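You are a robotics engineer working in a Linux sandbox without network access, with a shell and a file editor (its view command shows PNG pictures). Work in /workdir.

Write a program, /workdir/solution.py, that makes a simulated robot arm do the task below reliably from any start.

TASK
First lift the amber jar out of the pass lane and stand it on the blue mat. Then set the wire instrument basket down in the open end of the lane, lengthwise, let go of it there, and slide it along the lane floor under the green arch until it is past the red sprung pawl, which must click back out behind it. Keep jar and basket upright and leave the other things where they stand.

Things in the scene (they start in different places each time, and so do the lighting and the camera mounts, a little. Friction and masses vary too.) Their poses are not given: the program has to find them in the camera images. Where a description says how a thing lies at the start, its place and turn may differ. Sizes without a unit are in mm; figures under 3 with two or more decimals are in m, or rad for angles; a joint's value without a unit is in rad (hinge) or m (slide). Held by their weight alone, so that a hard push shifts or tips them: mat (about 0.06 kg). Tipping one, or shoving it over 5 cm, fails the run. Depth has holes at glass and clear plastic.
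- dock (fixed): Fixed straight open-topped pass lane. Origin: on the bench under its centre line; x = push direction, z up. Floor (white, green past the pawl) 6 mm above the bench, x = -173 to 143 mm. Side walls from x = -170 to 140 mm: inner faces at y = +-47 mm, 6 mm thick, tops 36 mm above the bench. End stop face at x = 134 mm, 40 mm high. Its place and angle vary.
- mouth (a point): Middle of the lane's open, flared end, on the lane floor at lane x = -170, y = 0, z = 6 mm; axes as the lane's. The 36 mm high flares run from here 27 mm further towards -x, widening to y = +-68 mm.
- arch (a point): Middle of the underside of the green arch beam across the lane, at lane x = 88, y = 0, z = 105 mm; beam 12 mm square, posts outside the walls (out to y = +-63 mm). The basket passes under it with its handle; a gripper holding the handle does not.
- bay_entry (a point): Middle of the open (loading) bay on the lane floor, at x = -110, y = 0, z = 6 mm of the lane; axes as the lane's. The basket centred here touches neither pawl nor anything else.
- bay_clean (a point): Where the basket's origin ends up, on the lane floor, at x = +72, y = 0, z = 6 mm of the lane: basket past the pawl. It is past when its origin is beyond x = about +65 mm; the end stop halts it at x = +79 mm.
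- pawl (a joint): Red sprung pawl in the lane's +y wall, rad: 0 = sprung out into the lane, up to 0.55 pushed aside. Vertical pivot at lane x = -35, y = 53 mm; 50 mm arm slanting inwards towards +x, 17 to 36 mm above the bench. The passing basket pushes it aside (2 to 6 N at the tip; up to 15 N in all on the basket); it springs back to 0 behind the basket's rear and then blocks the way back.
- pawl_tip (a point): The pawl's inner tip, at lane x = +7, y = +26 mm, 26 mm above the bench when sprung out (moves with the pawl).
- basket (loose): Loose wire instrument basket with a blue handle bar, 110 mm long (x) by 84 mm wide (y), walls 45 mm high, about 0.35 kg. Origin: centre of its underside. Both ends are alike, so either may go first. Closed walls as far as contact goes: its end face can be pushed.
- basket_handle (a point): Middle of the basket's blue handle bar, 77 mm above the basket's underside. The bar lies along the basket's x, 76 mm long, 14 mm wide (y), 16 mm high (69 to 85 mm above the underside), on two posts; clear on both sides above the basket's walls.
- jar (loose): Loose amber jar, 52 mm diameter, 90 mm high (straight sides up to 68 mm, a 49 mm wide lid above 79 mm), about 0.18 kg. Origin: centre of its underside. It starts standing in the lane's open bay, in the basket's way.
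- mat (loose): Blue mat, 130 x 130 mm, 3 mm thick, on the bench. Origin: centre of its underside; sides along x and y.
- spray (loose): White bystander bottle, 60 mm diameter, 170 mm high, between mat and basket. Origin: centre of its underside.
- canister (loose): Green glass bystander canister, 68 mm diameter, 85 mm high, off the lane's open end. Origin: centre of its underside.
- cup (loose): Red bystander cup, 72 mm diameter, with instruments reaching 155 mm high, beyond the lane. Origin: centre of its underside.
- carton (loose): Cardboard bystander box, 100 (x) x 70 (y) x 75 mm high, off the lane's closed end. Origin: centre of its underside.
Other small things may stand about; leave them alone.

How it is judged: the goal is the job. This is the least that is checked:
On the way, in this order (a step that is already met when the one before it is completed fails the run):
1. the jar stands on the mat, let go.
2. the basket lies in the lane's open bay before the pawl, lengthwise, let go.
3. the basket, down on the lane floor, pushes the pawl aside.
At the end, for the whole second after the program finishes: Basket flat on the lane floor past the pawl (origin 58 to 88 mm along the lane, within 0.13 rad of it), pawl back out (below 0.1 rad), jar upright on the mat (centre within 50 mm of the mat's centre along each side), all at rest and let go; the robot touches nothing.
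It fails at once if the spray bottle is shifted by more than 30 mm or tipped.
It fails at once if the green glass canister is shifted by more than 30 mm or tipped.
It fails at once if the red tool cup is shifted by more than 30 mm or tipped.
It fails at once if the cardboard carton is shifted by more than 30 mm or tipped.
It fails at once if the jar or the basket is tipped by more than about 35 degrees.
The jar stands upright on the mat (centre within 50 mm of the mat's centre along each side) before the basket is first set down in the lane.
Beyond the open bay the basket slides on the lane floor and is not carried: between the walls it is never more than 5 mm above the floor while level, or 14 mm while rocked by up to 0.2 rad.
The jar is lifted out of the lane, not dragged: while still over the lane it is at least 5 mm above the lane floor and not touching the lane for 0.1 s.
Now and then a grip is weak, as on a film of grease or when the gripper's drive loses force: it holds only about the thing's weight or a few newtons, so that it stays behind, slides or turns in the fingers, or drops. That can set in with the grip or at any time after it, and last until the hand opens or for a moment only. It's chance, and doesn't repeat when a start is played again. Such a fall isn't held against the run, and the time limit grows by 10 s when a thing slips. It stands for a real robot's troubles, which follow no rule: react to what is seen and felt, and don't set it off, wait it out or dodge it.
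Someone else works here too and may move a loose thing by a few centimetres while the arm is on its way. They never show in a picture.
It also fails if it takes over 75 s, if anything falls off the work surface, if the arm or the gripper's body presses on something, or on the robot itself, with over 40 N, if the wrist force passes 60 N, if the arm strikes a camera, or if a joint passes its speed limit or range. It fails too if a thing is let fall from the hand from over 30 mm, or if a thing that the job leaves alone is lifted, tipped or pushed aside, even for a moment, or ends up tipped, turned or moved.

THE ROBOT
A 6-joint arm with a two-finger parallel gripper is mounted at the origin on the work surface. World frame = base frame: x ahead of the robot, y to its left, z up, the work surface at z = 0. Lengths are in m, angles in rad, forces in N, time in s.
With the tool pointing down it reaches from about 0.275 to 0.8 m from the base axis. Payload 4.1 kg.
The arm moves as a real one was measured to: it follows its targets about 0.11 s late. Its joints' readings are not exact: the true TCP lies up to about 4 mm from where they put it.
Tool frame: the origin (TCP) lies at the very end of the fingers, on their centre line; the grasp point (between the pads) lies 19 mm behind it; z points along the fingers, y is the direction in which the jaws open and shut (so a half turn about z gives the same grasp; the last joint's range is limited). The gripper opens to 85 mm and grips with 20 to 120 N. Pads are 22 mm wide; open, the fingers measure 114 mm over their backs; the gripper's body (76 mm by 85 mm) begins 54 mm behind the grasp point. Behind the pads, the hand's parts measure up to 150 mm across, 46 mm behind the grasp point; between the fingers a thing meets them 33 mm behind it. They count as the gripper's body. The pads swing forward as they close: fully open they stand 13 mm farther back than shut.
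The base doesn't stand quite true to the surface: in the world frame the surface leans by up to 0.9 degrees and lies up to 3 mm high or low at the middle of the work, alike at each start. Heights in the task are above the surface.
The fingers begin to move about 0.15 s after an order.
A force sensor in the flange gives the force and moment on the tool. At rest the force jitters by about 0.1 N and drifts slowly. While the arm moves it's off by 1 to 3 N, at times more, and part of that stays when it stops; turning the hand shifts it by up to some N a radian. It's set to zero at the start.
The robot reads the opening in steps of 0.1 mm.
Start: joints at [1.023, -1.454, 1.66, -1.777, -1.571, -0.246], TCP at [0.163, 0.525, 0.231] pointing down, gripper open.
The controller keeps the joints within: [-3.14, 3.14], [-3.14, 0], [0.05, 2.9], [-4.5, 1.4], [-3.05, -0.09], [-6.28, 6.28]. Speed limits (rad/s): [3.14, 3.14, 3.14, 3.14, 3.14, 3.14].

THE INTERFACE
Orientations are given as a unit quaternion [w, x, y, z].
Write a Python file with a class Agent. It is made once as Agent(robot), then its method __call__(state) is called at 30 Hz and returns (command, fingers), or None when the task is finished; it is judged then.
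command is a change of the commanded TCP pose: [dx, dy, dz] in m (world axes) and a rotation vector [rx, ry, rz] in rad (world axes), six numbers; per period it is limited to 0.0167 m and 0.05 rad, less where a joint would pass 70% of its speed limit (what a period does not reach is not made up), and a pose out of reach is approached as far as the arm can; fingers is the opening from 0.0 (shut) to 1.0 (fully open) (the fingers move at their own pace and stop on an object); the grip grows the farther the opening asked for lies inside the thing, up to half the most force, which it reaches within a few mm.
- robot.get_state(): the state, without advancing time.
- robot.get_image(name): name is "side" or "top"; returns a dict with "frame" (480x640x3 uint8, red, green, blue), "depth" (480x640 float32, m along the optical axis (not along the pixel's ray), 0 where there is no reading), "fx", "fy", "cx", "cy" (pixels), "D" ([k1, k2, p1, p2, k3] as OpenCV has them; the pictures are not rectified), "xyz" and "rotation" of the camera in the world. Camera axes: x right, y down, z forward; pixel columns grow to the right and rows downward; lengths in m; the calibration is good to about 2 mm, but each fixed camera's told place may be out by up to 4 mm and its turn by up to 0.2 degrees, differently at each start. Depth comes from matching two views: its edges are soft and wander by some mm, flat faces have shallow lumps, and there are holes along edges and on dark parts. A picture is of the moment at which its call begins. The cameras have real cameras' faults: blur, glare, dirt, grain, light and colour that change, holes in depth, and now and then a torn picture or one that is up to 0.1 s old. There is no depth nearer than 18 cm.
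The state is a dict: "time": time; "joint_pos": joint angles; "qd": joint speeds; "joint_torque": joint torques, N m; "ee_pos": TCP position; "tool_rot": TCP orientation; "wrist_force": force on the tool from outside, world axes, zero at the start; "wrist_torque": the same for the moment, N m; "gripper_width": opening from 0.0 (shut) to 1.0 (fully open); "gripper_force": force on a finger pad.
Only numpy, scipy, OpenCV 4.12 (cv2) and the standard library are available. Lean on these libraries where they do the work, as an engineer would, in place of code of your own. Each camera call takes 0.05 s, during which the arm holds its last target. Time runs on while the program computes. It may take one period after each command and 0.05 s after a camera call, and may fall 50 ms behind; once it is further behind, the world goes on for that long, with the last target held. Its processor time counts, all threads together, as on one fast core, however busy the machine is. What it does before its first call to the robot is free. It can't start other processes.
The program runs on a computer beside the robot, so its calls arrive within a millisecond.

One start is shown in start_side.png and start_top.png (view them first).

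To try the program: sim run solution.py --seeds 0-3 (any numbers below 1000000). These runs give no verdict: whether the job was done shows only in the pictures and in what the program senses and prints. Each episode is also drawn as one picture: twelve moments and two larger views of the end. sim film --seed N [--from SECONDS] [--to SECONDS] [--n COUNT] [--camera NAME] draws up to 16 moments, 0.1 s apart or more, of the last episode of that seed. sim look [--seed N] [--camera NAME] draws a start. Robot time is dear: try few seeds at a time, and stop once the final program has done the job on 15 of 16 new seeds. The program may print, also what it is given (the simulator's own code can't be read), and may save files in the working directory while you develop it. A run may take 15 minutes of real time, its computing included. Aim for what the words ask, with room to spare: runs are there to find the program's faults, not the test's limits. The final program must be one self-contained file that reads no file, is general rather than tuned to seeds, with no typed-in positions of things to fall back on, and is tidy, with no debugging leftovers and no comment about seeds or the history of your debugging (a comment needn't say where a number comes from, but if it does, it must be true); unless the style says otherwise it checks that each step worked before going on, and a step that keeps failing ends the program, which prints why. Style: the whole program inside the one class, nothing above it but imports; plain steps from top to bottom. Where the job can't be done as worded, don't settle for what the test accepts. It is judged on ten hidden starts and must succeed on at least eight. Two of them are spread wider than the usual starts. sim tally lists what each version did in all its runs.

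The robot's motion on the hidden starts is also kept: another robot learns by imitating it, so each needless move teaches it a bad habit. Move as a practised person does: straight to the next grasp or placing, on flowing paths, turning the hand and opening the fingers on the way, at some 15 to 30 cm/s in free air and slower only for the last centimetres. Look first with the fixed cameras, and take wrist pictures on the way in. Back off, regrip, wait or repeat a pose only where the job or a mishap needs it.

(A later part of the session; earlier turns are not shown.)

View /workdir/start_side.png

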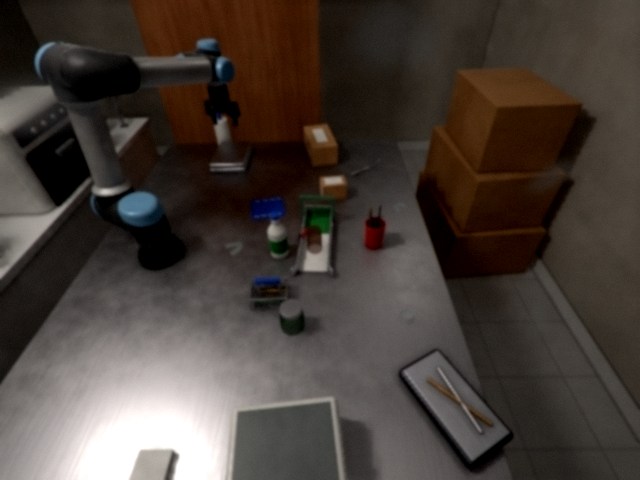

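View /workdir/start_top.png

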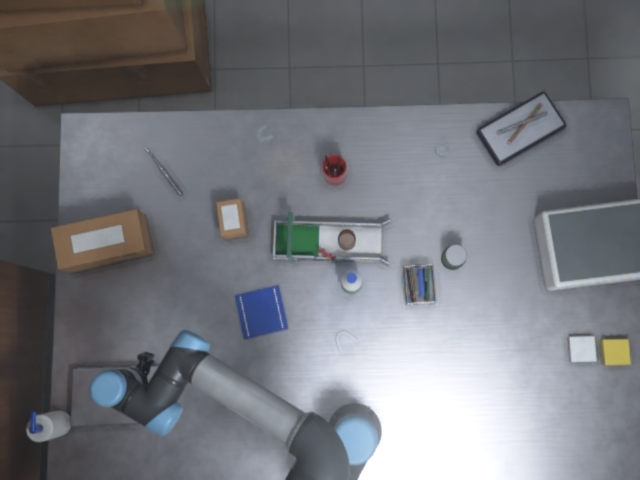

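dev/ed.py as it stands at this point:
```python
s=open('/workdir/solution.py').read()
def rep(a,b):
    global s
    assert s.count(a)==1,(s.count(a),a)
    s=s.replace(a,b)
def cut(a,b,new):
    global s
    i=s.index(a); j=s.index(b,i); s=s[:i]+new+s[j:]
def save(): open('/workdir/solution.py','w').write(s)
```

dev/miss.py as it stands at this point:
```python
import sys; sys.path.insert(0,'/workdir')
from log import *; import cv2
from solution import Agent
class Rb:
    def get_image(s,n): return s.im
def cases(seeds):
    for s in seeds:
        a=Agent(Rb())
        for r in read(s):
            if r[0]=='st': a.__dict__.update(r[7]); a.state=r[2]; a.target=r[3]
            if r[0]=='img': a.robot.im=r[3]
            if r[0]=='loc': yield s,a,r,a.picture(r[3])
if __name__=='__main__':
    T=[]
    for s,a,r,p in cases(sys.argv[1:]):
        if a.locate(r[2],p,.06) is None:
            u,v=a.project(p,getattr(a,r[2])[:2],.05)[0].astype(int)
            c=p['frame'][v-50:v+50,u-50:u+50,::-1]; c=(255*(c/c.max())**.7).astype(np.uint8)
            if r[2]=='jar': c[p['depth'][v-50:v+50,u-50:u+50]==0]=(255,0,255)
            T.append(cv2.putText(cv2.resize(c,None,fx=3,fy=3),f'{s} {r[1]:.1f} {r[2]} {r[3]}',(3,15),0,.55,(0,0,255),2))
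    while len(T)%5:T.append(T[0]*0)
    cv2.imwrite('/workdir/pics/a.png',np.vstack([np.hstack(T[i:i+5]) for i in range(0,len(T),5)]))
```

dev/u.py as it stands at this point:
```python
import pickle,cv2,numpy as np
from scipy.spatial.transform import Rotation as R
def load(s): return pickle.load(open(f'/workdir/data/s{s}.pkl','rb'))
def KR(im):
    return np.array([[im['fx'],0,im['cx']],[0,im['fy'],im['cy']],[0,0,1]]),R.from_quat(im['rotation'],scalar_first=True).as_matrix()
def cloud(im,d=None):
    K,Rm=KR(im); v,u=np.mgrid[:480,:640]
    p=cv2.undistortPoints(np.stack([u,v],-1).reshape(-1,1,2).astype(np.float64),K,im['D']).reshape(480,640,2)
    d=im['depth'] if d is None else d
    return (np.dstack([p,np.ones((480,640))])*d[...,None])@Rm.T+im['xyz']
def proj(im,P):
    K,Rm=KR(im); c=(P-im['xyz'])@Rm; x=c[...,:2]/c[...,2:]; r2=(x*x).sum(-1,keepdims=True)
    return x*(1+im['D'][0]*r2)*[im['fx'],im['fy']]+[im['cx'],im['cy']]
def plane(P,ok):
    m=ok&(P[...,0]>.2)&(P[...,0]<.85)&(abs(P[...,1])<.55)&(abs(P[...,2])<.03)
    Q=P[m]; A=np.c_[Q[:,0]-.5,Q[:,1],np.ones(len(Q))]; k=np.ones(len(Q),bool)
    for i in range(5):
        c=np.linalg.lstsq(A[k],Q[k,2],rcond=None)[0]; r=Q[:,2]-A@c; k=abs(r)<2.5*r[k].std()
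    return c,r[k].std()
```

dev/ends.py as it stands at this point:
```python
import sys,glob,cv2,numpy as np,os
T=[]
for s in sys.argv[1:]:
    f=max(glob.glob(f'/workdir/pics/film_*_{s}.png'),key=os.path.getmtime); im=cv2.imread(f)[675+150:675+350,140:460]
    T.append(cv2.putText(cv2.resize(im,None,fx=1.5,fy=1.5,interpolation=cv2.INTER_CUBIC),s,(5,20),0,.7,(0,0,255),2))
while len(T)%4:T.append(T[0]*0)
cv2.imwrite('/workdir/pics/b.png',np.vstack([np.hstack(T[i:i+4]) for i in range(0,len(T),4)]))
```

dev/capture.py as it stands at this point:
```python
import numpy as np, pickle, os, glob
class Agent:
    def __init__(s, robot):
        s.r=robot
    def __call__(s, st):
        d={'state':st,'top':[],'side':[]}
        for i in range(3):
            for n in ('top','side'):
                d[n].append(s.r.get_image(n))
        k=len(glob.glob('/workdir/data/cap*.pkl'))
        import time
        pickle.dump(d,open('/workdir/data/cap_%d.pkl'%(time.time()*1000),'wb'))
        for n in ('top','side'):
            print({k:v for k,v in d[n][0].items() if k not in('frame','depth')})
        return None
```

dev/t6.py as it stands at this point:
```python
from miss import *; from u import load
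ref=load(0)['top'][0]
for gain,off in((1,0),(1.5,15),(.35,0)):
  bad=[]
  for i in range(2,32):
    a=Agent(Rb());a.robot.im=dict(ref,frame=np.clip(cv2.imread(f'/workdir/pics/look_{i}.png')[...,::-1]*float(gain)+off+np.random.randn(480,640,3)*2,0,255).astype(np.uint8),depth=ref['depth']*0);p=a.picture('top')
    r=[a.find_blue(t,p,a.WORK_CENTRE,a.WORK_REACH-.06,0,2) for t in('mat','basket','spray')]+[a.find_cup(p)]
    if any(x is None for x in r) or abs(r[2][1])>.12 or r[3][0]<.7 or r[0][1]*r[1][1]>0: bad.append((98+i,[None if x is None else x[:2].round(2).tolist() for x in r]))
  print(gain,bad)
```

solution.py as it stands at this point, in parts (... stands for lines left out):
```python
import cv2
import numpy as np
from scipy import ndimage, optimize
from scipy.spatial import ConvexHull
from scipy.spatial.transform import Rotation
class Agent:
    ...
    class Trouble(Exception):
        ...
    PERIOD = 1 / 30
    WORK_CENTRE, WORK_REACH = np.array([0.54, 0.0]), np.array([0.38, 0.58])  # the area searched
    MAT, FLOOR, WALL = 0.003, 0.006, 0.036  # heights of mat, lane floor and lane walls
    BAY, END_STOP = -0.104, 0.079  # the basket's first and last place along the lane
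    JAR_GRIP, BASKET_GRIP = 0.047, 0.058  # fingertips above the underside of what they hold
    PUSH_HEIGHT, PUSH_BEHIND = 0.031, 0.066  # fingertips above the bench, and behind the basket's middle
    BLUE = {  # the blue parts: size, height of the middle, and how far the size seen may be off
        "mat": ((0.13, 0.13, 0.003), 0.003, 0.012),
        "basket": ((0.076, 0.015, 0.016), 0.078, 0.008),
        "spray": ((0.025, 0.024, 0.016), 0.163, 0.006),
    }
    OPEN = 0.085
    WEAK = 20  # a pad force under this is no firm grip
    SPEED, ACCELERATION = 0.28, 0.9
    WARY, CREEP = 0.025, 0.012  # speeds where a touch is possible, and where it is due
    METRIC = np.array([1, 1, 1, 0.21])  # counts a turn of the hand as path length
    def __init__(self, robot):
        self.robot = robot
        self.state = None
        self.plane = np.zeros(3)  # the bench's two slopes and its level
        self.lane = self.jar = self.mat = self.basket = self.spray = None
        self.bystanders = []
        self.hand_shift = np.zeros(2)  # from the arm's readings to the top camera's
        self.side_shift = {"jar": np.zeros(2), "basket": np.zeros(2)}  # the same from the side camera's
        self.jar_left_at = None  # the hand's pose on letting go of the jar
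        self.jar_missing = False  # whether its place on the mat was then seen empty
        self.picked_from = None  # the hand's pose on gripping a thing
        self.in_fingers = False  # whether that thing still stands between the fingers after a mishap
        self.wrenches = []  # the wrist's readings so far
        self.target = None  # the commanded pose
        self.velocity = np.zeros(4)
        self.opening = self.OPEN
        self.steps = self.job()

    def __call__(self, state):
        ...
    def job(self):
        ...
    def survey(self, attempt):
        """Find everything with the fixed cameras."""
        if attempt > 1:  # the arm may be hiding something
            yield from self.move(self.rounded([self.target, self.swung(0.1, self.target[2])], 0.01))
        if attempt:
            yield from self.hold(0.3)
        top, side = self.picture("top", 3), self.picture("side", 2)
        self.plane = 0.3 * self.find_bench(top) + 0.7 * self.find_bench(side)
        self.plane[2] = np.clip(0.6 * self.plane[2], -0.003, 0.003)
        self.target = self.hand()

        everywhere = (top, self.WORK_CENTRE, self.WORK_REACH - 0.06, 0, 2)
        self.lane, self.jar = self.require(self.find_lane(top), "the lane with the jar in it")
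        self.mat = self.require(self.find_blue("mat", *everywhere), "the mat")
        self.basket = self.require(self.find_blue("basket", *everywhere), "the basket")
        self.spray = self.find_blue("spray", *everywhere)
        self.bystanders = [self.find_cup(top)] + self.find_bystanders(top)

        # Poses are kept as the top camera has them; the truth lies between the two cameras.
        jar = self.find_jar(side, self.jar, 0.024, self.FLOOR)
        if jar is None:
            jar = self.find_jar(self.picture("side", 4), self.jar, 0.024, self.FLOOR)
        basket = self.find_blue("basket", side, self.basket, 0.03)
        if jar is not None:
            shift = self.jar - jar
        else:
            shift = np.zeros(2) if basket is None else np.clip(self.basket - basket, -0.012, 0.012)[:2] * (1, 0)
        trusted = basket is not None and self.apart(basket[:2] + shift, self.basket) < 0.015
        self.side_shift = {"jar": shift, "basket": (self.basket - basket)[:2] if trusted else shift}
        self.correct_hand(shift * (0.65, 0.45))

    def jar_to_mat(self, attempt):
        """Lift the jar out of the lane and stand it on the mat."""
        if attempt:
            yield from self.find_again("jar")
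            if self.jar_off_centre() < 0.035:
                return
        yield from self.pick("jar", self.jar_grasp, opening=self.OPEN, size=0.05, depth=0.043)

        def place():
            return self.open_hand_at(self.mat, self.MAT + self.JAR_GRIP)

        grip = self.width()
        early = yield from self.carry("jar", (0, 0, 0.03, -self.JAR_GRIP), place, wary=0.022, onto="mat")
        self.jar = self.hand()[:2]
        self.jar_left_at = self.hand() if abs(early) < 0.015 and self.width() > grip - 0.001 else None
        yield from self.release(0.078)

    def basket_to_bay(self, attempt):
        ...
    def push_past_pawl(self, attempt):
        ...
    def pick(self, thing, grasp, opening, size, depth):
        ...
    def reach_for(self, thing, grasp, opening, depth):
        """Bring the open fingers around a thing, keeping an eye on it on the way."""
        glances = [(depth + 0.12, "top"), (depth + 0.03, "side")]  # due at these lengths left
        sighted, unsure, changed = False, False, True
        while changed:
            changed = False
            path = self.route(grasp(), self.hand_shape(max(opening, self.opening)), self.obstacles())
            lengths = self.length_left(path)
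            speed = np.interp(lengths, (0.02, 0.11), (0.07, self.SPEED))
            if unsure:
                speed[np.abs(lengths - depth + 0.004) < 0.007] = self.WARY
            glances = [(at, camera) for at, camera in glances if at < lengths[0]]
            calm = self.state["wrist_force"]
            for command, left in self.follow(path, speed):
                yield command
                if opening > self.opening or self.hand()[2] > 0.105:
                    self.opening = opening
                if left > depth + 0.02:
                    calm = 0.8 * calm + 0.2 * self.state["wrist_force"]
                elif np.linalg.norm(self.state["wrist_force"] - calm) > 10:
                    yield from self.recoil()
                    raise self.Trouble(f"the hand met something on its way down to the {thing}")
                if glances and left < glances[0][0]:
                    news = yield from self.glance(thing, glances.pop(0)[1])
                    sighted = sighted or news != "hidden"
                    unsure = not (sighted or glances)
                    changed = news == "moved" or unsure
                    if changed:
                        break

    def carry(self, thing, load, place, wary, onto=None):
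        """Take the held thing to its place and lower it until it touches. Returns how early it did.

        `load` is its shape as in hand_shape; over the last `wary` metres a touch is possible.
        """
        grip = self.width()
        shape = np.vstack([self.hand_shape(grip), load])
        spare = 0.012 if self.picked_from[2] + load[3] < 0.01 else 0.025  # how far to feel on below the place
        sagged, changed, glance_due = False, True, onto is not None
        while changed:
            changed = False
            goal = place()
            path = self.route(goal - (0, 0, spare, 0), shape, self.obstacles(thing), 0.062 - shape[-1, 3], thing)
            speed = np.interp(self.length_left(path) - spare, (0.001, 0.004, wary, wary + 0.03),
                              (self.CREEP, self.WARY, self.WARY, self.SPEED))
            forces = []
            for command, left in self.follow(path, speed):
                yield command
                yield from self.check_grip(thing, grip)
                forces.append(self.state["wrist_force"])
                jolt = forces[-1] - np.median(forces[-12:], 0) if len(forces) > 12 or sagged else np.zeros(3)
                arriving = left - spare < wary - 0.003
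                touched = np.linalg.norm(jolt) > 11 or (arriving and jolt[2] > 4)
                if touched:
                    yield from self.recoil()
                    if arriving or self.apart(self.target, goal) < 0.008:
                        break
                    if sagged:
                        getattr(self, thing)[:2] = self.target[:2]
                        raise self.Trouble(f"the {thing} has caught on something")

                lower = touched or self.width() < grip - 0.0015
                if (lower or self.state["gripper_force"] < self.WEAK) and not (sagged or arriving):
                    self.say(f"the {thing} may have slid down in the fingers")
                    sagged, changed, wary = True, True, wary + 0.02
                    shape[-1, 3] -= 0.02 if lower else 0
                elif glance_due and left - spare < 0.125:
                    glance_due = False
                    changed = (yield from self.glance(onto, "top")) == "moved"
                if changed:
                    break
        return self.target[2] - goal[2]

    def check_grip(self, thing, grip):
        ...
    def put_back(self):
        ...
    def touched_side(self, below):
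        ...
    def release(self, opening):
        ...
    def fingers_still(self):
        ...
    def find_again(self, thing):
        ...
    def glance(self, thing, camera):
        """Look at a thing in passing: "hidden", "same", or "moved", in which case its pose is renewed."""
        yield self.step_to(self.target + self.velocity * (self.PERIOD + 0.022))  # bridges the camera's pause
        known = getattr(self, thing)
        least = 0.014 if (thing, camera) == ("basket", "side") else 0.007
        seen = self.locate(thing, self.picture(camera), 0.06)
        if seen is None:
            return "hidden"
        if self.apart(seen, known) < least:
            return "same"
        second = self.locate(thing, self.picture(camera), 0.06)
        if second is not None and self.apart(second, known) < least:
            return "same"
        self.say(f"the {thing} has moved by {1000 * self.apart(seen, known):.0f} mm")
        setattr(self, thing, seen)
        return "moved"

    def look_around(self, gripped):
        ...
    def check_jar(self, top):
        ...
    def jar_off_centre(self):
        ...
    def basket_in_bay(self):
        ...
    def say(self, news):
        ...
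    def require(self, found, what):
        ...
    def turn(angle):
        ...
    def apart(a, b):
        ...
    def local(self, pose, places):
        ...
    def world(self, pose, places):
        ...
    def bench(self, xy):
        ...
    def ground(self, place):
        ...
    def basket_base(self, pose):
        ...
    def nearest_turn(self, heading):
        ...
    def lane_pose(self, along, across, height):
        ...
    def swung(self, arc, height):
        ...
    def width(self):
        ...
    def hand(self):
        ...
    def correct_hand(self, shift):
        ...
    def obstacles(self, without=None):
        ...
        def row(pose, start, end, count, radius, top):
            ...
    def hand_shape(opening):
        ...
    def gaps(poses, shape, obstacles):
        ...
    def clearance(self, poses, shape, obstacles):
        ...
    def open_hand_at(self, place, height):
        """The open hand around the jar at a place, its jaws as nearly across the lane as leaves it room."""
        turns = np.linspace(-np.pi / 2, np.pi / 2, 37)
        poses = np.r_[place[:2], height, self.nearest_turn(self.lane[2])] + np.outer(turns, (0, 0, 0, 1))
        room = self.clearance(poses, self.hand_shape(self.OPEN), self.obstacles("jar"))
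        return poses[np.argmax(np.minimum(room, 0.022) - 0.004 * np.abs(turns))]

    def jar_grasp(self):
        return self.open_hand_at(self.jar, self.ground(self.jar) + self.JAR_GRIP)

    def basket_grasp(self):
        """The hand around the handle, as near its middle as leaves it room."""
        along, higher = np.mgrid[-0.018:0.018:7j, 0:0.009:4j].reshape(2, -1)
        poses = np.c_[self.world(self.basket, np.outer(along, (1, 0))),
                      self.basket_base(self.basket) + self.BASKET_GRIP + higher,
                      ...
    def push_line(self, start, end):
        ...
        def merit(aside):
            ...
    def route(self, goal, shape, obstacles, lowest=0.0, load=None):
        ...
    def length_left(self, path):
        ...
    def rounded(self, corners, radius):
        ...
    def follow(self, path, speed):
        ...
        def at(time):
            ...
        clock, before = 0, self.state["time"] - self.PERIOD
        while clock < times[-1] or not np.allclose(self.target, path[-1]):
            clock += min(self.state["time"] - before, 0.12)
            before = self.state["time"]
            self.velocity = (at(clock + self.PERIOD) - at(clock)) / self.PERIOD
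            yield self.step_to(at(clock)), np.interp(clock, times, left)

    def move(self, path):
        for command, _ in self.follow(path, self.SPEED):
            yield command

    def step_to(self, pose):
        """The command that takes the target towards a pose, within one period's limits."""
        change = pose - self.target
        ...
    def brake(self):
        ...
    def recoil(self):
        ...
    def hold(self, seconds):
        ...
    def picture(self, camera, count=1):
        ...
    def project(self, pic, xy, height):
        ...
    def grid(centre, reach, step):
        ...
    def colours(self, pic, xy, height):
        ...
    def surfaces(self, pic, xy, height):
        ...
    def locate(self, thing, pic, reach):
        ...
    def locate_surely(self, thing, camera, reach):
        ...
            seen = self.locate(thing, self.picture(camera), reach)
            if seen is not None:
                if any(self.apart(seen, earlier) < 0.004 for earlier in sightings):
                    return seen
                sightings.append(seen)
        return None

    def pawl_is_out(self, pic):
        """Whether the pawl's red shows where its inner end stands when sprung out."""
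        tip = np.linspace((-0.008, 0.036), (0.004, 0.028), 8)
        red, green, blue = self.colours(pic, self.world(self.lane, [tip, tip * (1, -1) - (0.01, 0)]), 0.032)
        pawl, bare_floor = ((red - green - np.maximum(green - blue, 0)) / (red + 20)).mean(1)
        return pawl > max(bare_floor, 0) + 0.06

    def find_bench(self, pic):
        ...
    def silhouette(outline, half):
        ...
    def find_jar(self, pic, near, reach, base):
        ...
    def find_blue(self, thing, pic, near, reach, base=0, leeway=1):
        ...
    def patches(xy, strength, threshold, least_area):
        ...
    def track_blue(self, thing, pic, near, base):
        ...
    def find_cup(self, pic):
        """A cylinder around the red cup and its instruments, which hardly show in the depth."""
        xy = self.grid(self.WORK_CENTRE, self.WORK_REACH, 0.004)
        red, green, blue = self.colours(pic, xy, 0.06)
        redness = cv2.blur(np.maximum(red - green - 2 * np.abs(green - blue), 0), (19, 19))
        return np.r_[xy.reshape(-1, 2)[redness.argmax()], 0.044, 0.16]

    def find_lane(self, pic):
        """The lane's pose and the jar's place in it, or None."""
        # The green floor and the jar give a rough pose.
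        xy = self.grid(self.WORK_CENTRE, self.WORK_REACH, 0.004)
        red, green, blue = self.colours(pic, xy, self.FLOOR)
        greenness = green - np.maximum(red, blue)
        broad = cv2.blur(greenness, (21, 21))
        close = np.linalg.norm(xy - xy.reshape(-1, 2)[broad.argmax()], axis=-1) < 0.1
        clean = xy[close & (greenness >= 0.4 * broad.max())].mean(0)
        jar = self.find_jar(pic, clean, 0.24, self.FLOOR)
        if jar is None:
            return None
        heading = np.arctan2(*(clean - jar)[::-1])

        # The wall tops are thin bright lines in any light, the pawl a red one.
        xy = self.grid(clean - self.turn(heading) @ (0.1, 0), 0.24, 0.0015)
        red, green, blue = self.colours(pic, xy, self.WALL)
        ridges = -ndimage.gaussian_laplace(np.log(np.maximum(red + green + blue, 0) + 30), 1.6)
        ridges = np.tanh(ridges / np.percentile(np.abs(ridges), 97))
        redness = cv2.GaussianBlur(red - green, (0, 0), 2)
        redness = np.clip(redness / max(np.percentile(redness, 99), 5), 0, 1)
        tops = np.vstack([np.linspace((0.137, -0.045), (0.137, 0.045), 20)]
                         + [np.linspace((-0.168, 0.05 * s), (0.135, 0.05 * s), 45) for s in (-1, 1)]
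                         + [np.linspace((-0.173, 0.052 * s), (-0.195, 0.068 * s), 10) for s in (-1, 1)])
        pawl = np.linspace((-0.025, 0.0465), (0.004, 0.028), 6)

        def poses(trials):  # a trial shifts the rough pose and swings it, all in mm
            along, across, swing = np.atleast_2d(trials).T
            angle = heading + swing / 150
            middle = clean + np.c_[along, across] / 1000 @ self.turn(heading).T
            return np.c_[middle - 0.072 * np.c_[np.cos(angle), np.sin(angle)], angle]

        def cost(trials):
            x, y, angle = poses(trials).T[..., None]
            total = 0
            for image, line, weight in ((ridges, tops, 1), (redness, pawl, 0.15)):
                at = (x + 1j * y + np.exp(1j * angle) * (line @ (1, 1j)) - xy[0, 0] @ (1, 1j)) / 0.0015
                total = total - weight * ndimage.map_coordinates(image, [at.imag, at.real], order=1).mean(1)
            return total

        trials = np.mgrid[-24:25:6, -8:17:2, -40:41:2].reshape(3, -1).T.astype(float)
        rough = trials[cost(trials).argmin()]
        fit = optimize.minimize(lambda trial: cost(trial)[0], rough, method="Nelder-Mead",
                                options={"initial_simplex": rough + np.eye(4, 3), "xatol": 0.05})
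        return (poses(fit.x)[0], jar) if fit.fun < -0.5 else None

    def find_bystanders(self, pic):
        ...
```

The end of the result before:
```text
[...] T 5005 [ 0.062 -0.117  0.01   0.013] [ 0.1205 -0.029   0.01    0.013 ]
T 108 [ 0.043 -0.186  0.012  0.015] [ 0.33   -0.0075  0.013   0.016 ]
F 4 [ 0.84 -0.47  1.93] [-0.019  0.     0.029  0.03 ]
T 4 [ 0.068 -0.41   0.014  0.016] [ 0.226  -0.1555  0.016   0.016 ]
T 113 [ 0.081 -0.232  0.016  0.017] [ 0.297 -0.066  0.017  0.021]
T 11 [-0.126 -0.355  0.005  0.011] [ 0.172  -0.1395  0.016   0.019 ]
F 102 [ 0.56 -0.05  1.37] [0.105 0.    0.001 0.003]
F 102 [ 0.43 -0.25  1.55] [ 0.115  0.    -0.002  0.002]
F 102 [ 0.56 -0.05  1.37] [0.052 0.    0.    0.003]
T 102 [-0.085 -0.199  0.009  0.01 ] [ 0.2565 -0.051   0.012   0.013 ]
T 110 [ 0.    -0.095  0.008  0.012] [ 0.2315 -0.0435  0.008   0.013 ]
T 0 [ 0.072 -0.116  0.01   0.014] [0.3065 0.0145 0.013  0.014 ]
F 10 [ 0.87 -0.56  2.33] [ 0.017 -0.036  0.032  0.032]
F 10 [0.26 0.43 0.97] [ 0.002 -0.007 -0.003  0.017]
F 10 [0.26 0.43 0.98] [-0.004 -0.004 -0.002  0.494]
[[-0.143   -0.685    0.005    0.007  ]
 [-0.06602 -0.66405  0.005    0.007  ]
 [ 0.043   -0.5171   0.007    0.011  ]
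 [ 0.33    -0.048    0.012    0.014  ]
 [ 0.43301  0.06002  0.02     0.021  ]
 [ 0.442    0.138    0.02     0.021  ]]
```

```bash
cd /workdir/dev; python3 - <<'E'
from ed import *
rep('''        self.spray = self.find_blue("spray", *everywhere)
''','''        if attempt < 2 and not self.is_plainly_basket(top, self.basket):
            raise self.Trouble("the basket's handle is doubtful in these pictures")
        self.spray = self.find_blue("spray", *everywhere)
''')
rep('''    def pawl_is_out(''','''    def is_plainly_basket(self, top, pose):
        """Whether a handle found is deep blue and has a body under it, unlike a fringe of glare."""
        red, green, blue = self.colours(top, self.world(pose, self.grid(np.zeros(2), (0.03, 0.004), 0.002)), 0.078)
        body, around = (np.nanmedian(self.surfaces(top, self.world(pose, self.grid(np.zeros(2), half, 0.003)), 0.05)[1])
                        for half in ((0.05, 0.04), 0.15))
        hue = np.median((blue - np.maximum(red, 1.5 * green - 0.5 * red)) / (blue + 10))
        return hue > 0.2 or (hue > 0.055 and body - around > 0.005)

    def pawl_is_out(''')
save()
E
cat > t13.py <<'E'
from miss import *; import glob,time; from u import load
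class R2:
    def __init__(s,d): s.d=d; s.i={'top':0,'side':0}
    def get_image(s,n): s.i[n]+=1; return s.d[n][(s.i[n]-1)%len(s.d[n])]
ok=0;ts=[]
for f in glob.glob('../data/s*.pkl'):
    d=load(f[9:-4]);a=Agent(R2(d));a.state=d['state'];t=time.process_time()
    try: list(a.survey(0));ok+=1
    except Agent.Trouble as e: print(f,e)
    ts.append(time.process_time()-t)
print(ok,max(ts))
E
OMP_NUM_THREADS=1 python3 t13.py; cd ..; awk 'length>120' solution.py; sim run solution.py --seeds 6000-6003 | grep -v drawn;  sim run solution.py --seeds 6004-6007 | grep -v drawn; python3 dev/ends.py $(seq 6000 6007)
```

View /workdir/pics/b.png

```text
21 0.376259595
seed 6000: ran (22.42 s, 0.15 s of it while the program computed)
  peaks (forces smoothed over 0.04 s; joint_speed as a share of its limit): {'wrist_N': 12.34, 'joint_speed': 0.31}; upsets: ['mat was moved 20 mm at 5.2 s']
  printed:
    5.4 s: the mat has moved by 20 mm
    Done: the jar is on the mat, the basket is past the pawl and the pawl is back out.
seed 6001: ran (19.8 s, 0.22 s of it while the program computed)
  peaks (forces smoothed over 0.04 s; joint_speed as a share of its limit): {'wrist_N': 10.54, 'joint_speed': 0.29}
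  printed:
    Done: the jar is on the mat, the basket is past the pawl and the pawl is back out.
seed 6002: ran (21.71 s, 0.16 s of it while the program computed)
  peaks (forces smoothed over 0.04 s; joint_speed as a share of its limit): {'wrist_N': 13.23, 'joint_speed': 0.27}; upsets: ['mat was moved 30 mm at 5.5 s']
  printed:
    Done: the jar is on the mat, the basket is past the pawl and the pawl is back out.
seed 6003: stopped at 4.99 s: the force at the wrist passed 60 N (4.99 s, 0.12 s of it while the program computed)
  peaks (forces smoothed over 0.04 s; joint_speed as a share of its limit): {'wrist_N': 62.44, 'joint_speed': 0.24}
  printed:
    0.0 s: survey failed: cannot see the lane with the jar in it
4 run
seed 6004: ran (23.12 s, 0.17 s of it while the program computed)
  peaks (forces smoothed over 0.04 s; joint_speed as a share of its limit): {'wrist_N': 9.64, 'joint_speed': 0.25}
  printed:
    Done: the jar is on the mat, the basket is past the pawl and the pawl is back out.
seed 6005: ran (22.23 s, 0.13 s of it while the program computed)
  peaks (forces smoothed over 0.04 s; joint_speed as a share of its limit): {'wrist_N': 11.89, 'joint_speed': 0.3}; upsets: ['mat was moved 30 mm at 5.5 s']
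  printed:
    5.9 s: the mat has moved by 28 mm
    Done: the jar is on the mat, the basket is past the pawl and the pawl is back out.
seed 6006: ran (20.77 s, 0.16 s of it while the program computed)
  peaks (forces smoothed over 0.04 s; joint_speed as a share of its limit): {'wrist_N': 9.55, 'joint_speed': 0.24}
  printed:
    Done: the jar is on the mat, the basket is past the pawl and the pawl is back out.
seed 6007: ran (21.54 s, 0.19 s of it while the program computed)
  peaks (forces smoothed over 0.04 s; joint_speed as a share of its limit): {'wrist_N': 9.9, 'joint_speed': 0.25}
  printed:
    Done: the jar is on the mat, the basket is past the pawl and the pawl is back out.
4 run
```

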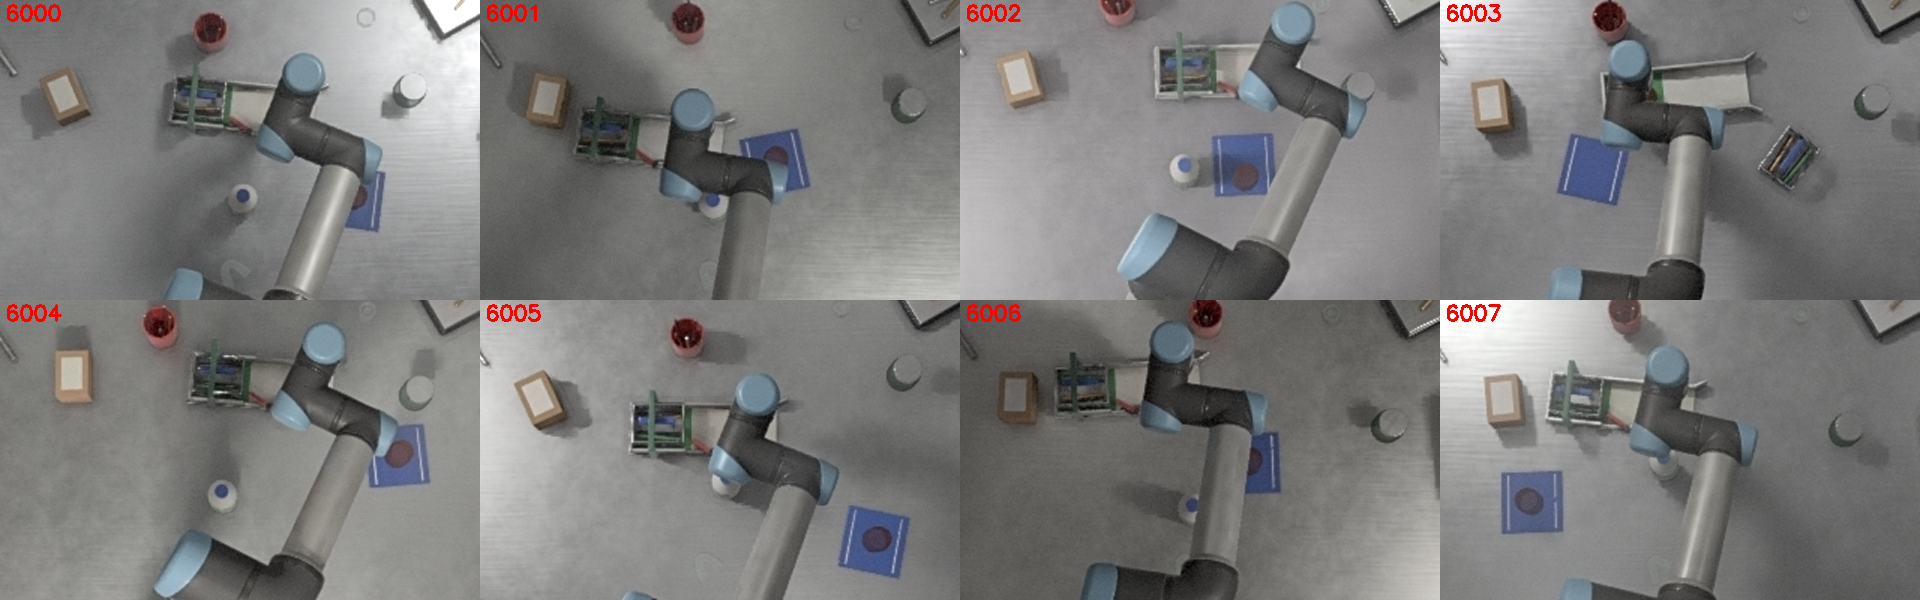

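```bash
cd /workdir; sim film --seed 6003 --from 3.4 --to 5 --n 6 --camera side; sim run dev/capture.py --seeds 6003 >/dev/null; mv data/cap_*.pkl data/s6003.pkl; cd dev; python3 - <<'E'
from miss import *; from u import load; import glob,os
d=load(6003);a=Agent(Rb());a.plane=np.array([-.008,.009,.002])
for im in d['top']:
    a.robot.im=im;L=a.find_lane(a.picture('top'));print(L, None if L is None else a.local(*L))
f=cv2.imread(max(glob.glob('../pics/part_*_6003.png'),key=os.path.getmtime))
c=cv2.resize(im['frame'][130:300,200:500,::-1],None,fx=4,fy=4,interpolation=2)
cv2.imwrite('../pics/a.png',np.vstack([c,cv2.resize(f,(1200,f.shape[0]*1200//f.shape[1]))]))
E
```

View /workdir/pics/a.png

```text
picture: /workdir/pics/part_2_6003.png
None None
None None
None None
```

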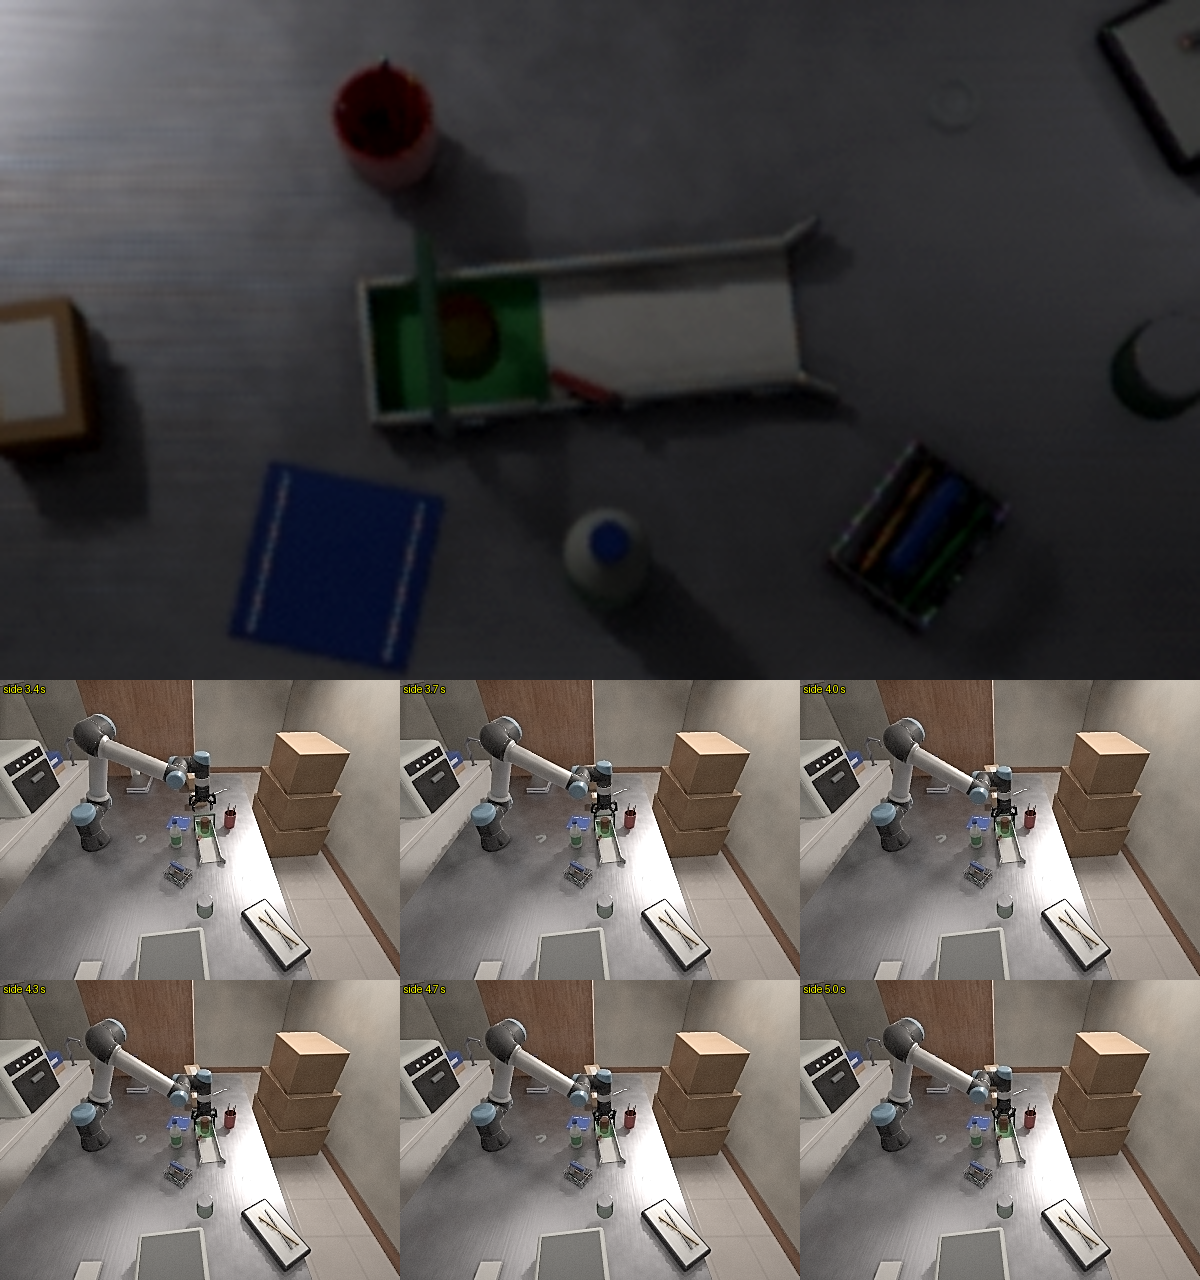

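```bash
cd /workdir; for s in $(seq 200 339); do sim look --seed $s --camera top >/dev/null; done
python3 - <<'E'
import cv2,numpy as np
t=[]
for i in range(140):
    f=cv2.imread(f'/workdir/pics/look_{32+i}.png');g=f.astype(np.float32);g=cv2.blur(g[...,1]-np.maximum(g[...,0],g[...,2]),(25,25));g-=cv2.blur(g,(121,121));v,u=np.unravel_index(g[150:300,200:450].argmax(),(150,250));v+=150;u+=200
    c=f[v-50:v+50,u-40:u+120];c=(255*(c/c.max())**.8).astype(np.uint8)
    t.append(cv2.putText(cv2.resize(c,None,fx=1.2,fy=1.2),str(200+i),(2,12),0,.4,(0,0,255),1))
cv2.imwrite('/workdir/pics/a.png',np.vstack([np.hstack(t[i:i+10]) for i in range(0,140,10)]))
E
```

View /workdir/pics/a.png

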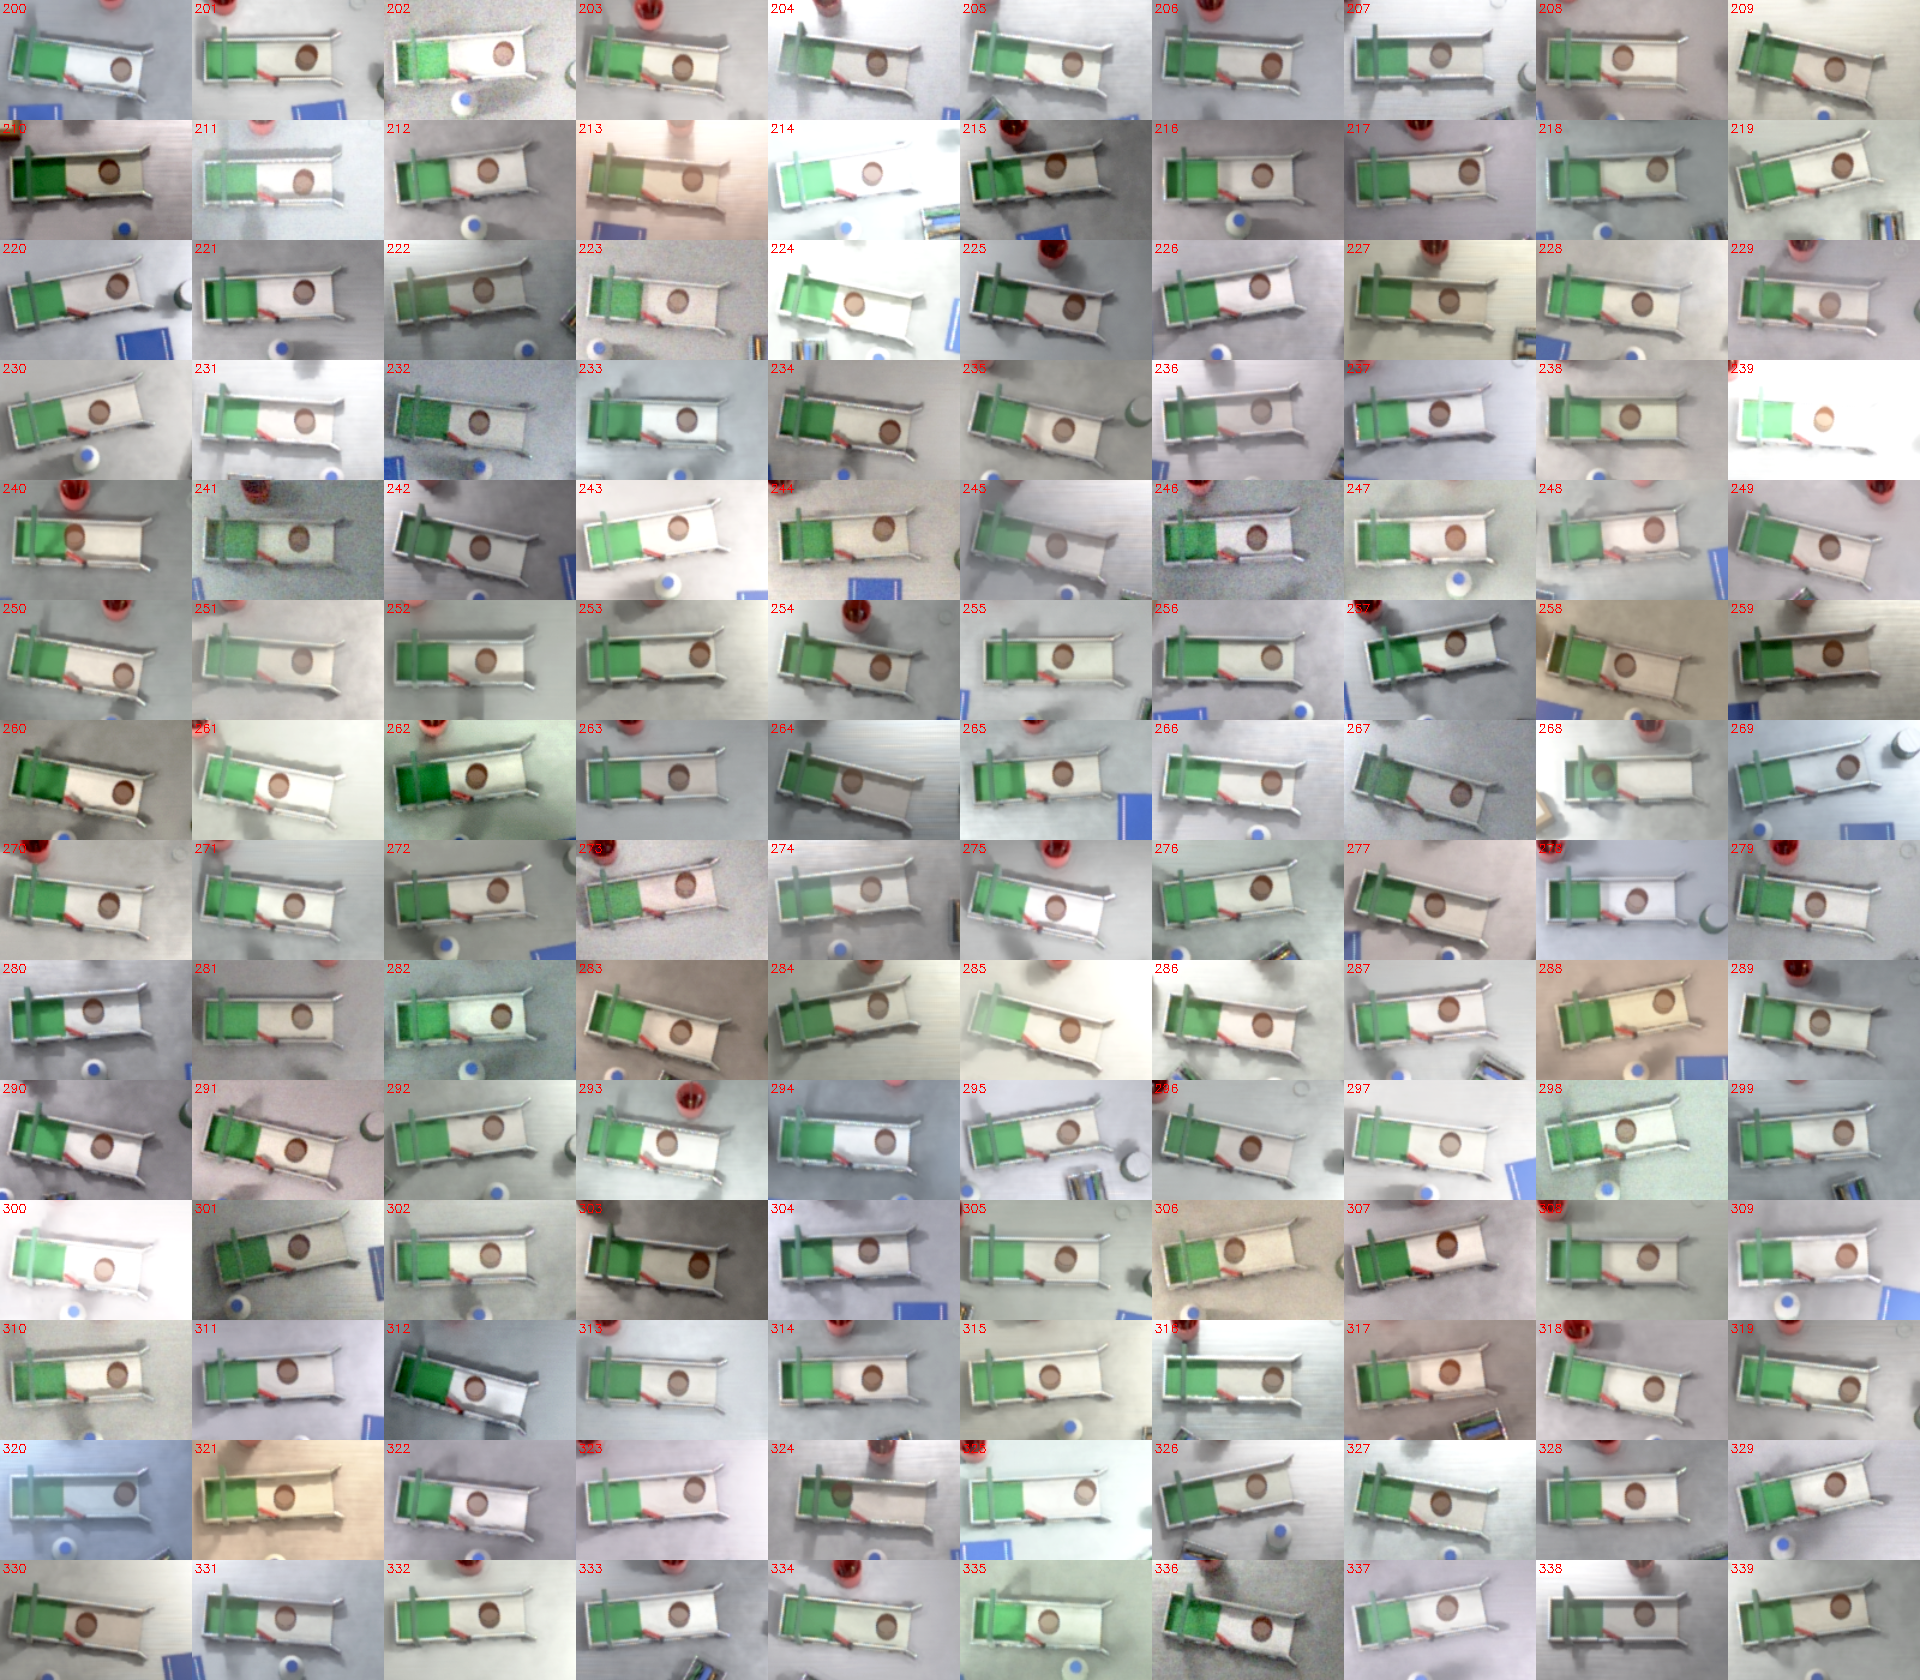

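```bash
cd /workdir/dev; python3 - <<'E'
from ed import *
cut("    def find_lane(","        ridges = -ndimage",'''    def find_lane(self, pic):
        """The lane's pose, or None. From its green floor, the pawl and the white floor point the way."""
        xy = self.grid(self.WORK_CENTRE, self.WORK_REACH, 0.004)
        red, green, blue = self.colours(pic, xy, self.FLOOR)
        greenness = np.maximum(green - np.maximum(red, blue), 0)
        broad = cv2.blur(greenness, (25, 25))
        close = np.linalg.norm(xy - xy.reshape(-1, 2)[broad.argmax()], axis=-1) < 0.1
        clean = xy[close & (greenness >= 0.4 * broad.max())].mean(0)

        headings = np.linspace(-np.pi, np.pi, 90, endpoint=False)
        floor = self.grid(np.array([-0.15, 0]), (0.08, 0.03), 0.01).reshape(-1, 2)
        marks = np.vstack([self.PAWL - (0.072, 0), floor])
        red, green, blue = self.colours(pic, np.array([self.world(np.r_[clean, a], marks) for a in headings]), 0.02)
        clues = ((red - green - np.abs(green - blue))[:, :len(self.PAWL)].mean(1), green[:, len(self.PAWL):].mean(1))
        promise = sum((clue - clue.mean()) / (clue.std() + 1) for clue in clues)
        peaks = np.flatnonzero(promise == ndimage.maximum_filter1d(promise, 9, mode="wrap"))
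        for peak in peaks[np.argsort(-promise[peaks])][:3]:
            pose = self.fit_lane(pic, clean, headings[peak])
            if pose is not None:
                return pose
        return None

    def fit_lane(self, pic, clean, heading):
        """Refine a rough pose, or None: the wall tops are thin bright lines in any light, the pawl a red one."""
        xy = self.grid(clean - self.turn(heading) @ (0.1, 0), 0.24, 0.0015)
        red, green, blue = self.colours(pic, xy, self.WALL)
''')
rep("        pawl = np.linspace((-0.025, 0.0465), (0.004, 0.028), 6)\n","")
rep("(redness, pawl, 0.15)","(redness, self.PAWL, 0.15)")
rep("    BLUE = {","    PAWL = np.linspace((-0.025, 0.0465), (0.004, 0.028), 10)  # along the sprung-out pawl, in the lane's frame\n    BLUE = {")
rep("        tip = np.linspace((-0.008, 0.036), (0.004, 0.028), 8)\n","        tip = self.PAWL[5:]\n")
rep("np.mgrid[-24:25:6, -8:17:2, -40:41:2]","np.mgrid[-24:25:6, -12:19:2, -34:35:2]")
rep("return (poses(fit.x)[0], jar) if fit.fun < -0.5 else None","return poses(fit.x)[0] if fit.fun < -0.58 else None")
rep('''        self.lane, self.jar = self.require(self.find_lane(top), "the lane with the jar in it")
''','''        self.lane = self.require(self.find_lane(top), "the lane")
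        self.jar = self.require(self.find_jar(top, self.world(self.lane, (-0.04, 0)), 0.14, self.FLOOR), "the jar")
''')
rep('''        yield from self.pick("jar", self.jar_grasp, opening=self.OPEN, size=0.05, depth=0.043)
''','''        yield from self.pick("jar", self.jar_grasp, opening=self.OPEN, size=0.05, depth=0.043)
        if self.way_out_of_arch().any():  # only 9 mm of headroom there
            raised = self.target + (0, 0, 0.004, 0)
            yield from self.move(self.rounded([self.target, raised, raised + self.way_out_of_arch()], 0.001), 0.05)
''')
rep('''    def jar_grasp(self):
        return self.open_hand_at(self.jar, self.ground(self.jar) + self.JAR_GRIP)
''','''    def way_out_of_arch(self):
        """The change of pose that takes the jar clear of the arch's beam; zero if it is clear."""
        along, across = self.local(self.lane, self.jar)
        overlap = along - 0.044 if 0.046 < along < 0.13 and abs(across) < 0.047 else 0
        return np.r_[self.turn(self.lane[2]) @ (-overlap, 0), 0, 0]

    def jar_grasp(self):
        """The hand around the jar, a little short of its middle where the arch is close."""
        back = self.way_out_of_arch()[:2]
        back *= min(0.3, 0.006 / (np.linalg.norm(back) + 1e-9))
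        return self.open_hand_at(self.jar + back, self.ground(self.jar) + self.JAR_GRIP)
''')
rep('''    def move(self, path):
        for command, _ in self.follow(path, self.SPEED):''','''    def move(self, path, speed=SPEED):
        for command, _ in self.follow(path, speed):''')
rep('''                speed[np.abs(lengths - depth + 0.004) < 0.007] = self.WARY
''','''                speed[np.abs(lengths - depth + 0.004) < 0.007] = self.WARY
            speed[self.clearance(path, self.hand_shape(opening), self.obstacles(thing))
                  < np.where(lengths < depth, 0.002, -1)] = self.WARY
''')
rep('''            speed[self.clearance(path, self.hand_shape(opening), self.obstacles(thing))
                  < np.where(lengths < depth, 0.002, -1)] = self.WARY
''','''            tight = self.clearance(path, self.hand_shape(opening), self.obstacles(thing)) < 0.002
            speed[tight & (lengths < depth)] = self.WARY
''')
rep('''        sagged, changed, glance_due = False, True, onto is not None
''','''        glances = [(0.125, "top"), (0.07, "side")] if onto else []
        sagged, changed = False, True
''')
rep('''                elif glance_due and left - spare < 0.125:
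                    glance_due = False
                    changed = (yield from self.glance(onto, "top")) == "moved"
''','''                elif glances and left - spare < glances[0][0]:
                    changed = (yield from self.glance(onto, glances.pop(0)[1])) == "moved"
''')
rep('''least = 0.014 if (thing, camera) == ("basket", "side") else 0.007''','''least = 0.007 if camera == "top" or thing == "jar" else 0.015''')
rep('''        self.side_shift = {"jar": np.zeros(2), "basket": np.zeros(2)}  # the same from the side camera's''','''        self.side_shift = {}  # the same from the side camera's, for each thing''')
cut("        basket = self.find_blue(\"basket\", side","        self.correct_hand(shift *",'''        blues = {thing: self.find_blue(thing, side, getattr(self, thing), 0.03) for thing in ("basket", "mat")}
        shifts = {thing: (getattr(self, thing) - seen)[:2] for thing, seen in blues.items() if seen is not None}
        if jar is not None:
            shift = self.jar - jar
        else:  # the blue things are sharp only across the side camera's view
            shift = np.clip(next(iter(shifts.values()), np.zeros(2)), -0.012, 0.012) * (1, 0)
        self.side_shift = dict.fromkeys(("jar", "basket", "mat"), shift)
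        self.side_shift.update({thing: own for thing, own in shifts.items() if self.apart(own, shift) < 0.015})
''')
save()
E
cat > t14.py <<'E'
from miss import *; from u import load; import solution
ref=load(0)['top'][0];F=[];m=solution.optimize.minimize
def mm(*a,**k): r=m(*a,**k);F.append(r);return r
solution.optimize.minimize=mm;G=[];W=[]
for i in range(2,172):
    a=Agent(Rb());a.robot.im=dict(ref,xyz=ref['xyz']+[0,0,.018],frame=cv2.imread(f'/workdir/pics/look_{i}.png')[...,::-1].copy());p=a.picture('top');F.clear();L=a.find_lane(p)
    if L is None or len(F)>1 or abs(L[2]-1.57)>.35 or F[-1].fun>-.68: print(i+(98 if i<32 else 168),L,[(round(r.fun,2),r.x.round()) for r in F])
    if L is not None:
        G.append(np.r_[F[-1].x,F[-1].fun])
        if i%3==0:
            for d in(.5,1.57,3.14,-1.57): a.fit_lane(p,a.world(L,(.072,0)),L[2]+d);W.append(F[-1].fun)
print(np.percentile(G,[0,2,50,98,100],0).round(2),'wrong fits',np.sort(W)[:5].round(2))
a=Agent(Rb());a.plane=np.array([-.008,.009,.002])
for im in load(6003)['top']:
    a.robot.im=im;p=a.picture('top');L=a.find_lane(p);J=a.find_jar(p,a.world(L,(-.04,0)),.14,.006);print(L,F[-1].fun,J if J is None else a.local(L,J))
E
python3 t14.py;  OMP_NUM_THREADS=1 python3 t13.py
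```

```text
117 [0.57833944 0.03656144 1.4951967 ] [(np.float64(-0.67), array([-1.,  6.,  4.]))]
214 [ 0.51945988 -0.0195132   1.7245131 ] [(np.float64(-0.65), array([2., 5., 7.]))]
237 [ 0.66787268 -0.059497    1.66034034] [(np.float64(-0.68), array([-0.,  5.,  8.]))]
239 None [(np.float64(-0.56), array([-3.,  8.,  5.])), (np.float64(-0.31), array([ -6., -12.,  -4.])), (np.float64(-0.22), array([ 3.,  4., 23.]))]
241 [0.68513085 0.09043172 1.53579283] [(np.float64(-0.67), array([ 9.,  9., 21.]))]
245 [0.59452339 0.10043163 1.36044076] [(np.float64(-0.6), array([-3.,  4.,  5.]))]
265 [0.60560998 0.06857068 1.64776538] [(np.float64(-0.67), array([-2.,  5.,  6.]))]
317 [ 0.62370302 -0.02007045  1.68871023] [(np.float64(-0.67), array([ 0.,  6., 12.]))]
[[-12.02  -7.47  -8.71  -0.97]
 [ -4.29  -1.96  -3.76  -0.93]
 [ -1.34   4.96   6.36  -0.85]
 [  4.03   8.79  14.61  -0.67]
 [  9.38   9.12  20.93  -0.6 ]] wrong fits [-0.49 -0.46 -0.43 -0.43 -0.42]
[0.62149305 0.00131467 1.68679316] -0.8286824226379395 None
[0.62132128 0.00190368 1.68588924] -0.8035499453544617 [ 0.06524758 -0.00129509]
[0.62127881 0.00124849 1.68690287] -0.8032191395759583 [ 0.06196843 -0.00101948]
22 0.3483750379999999
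```

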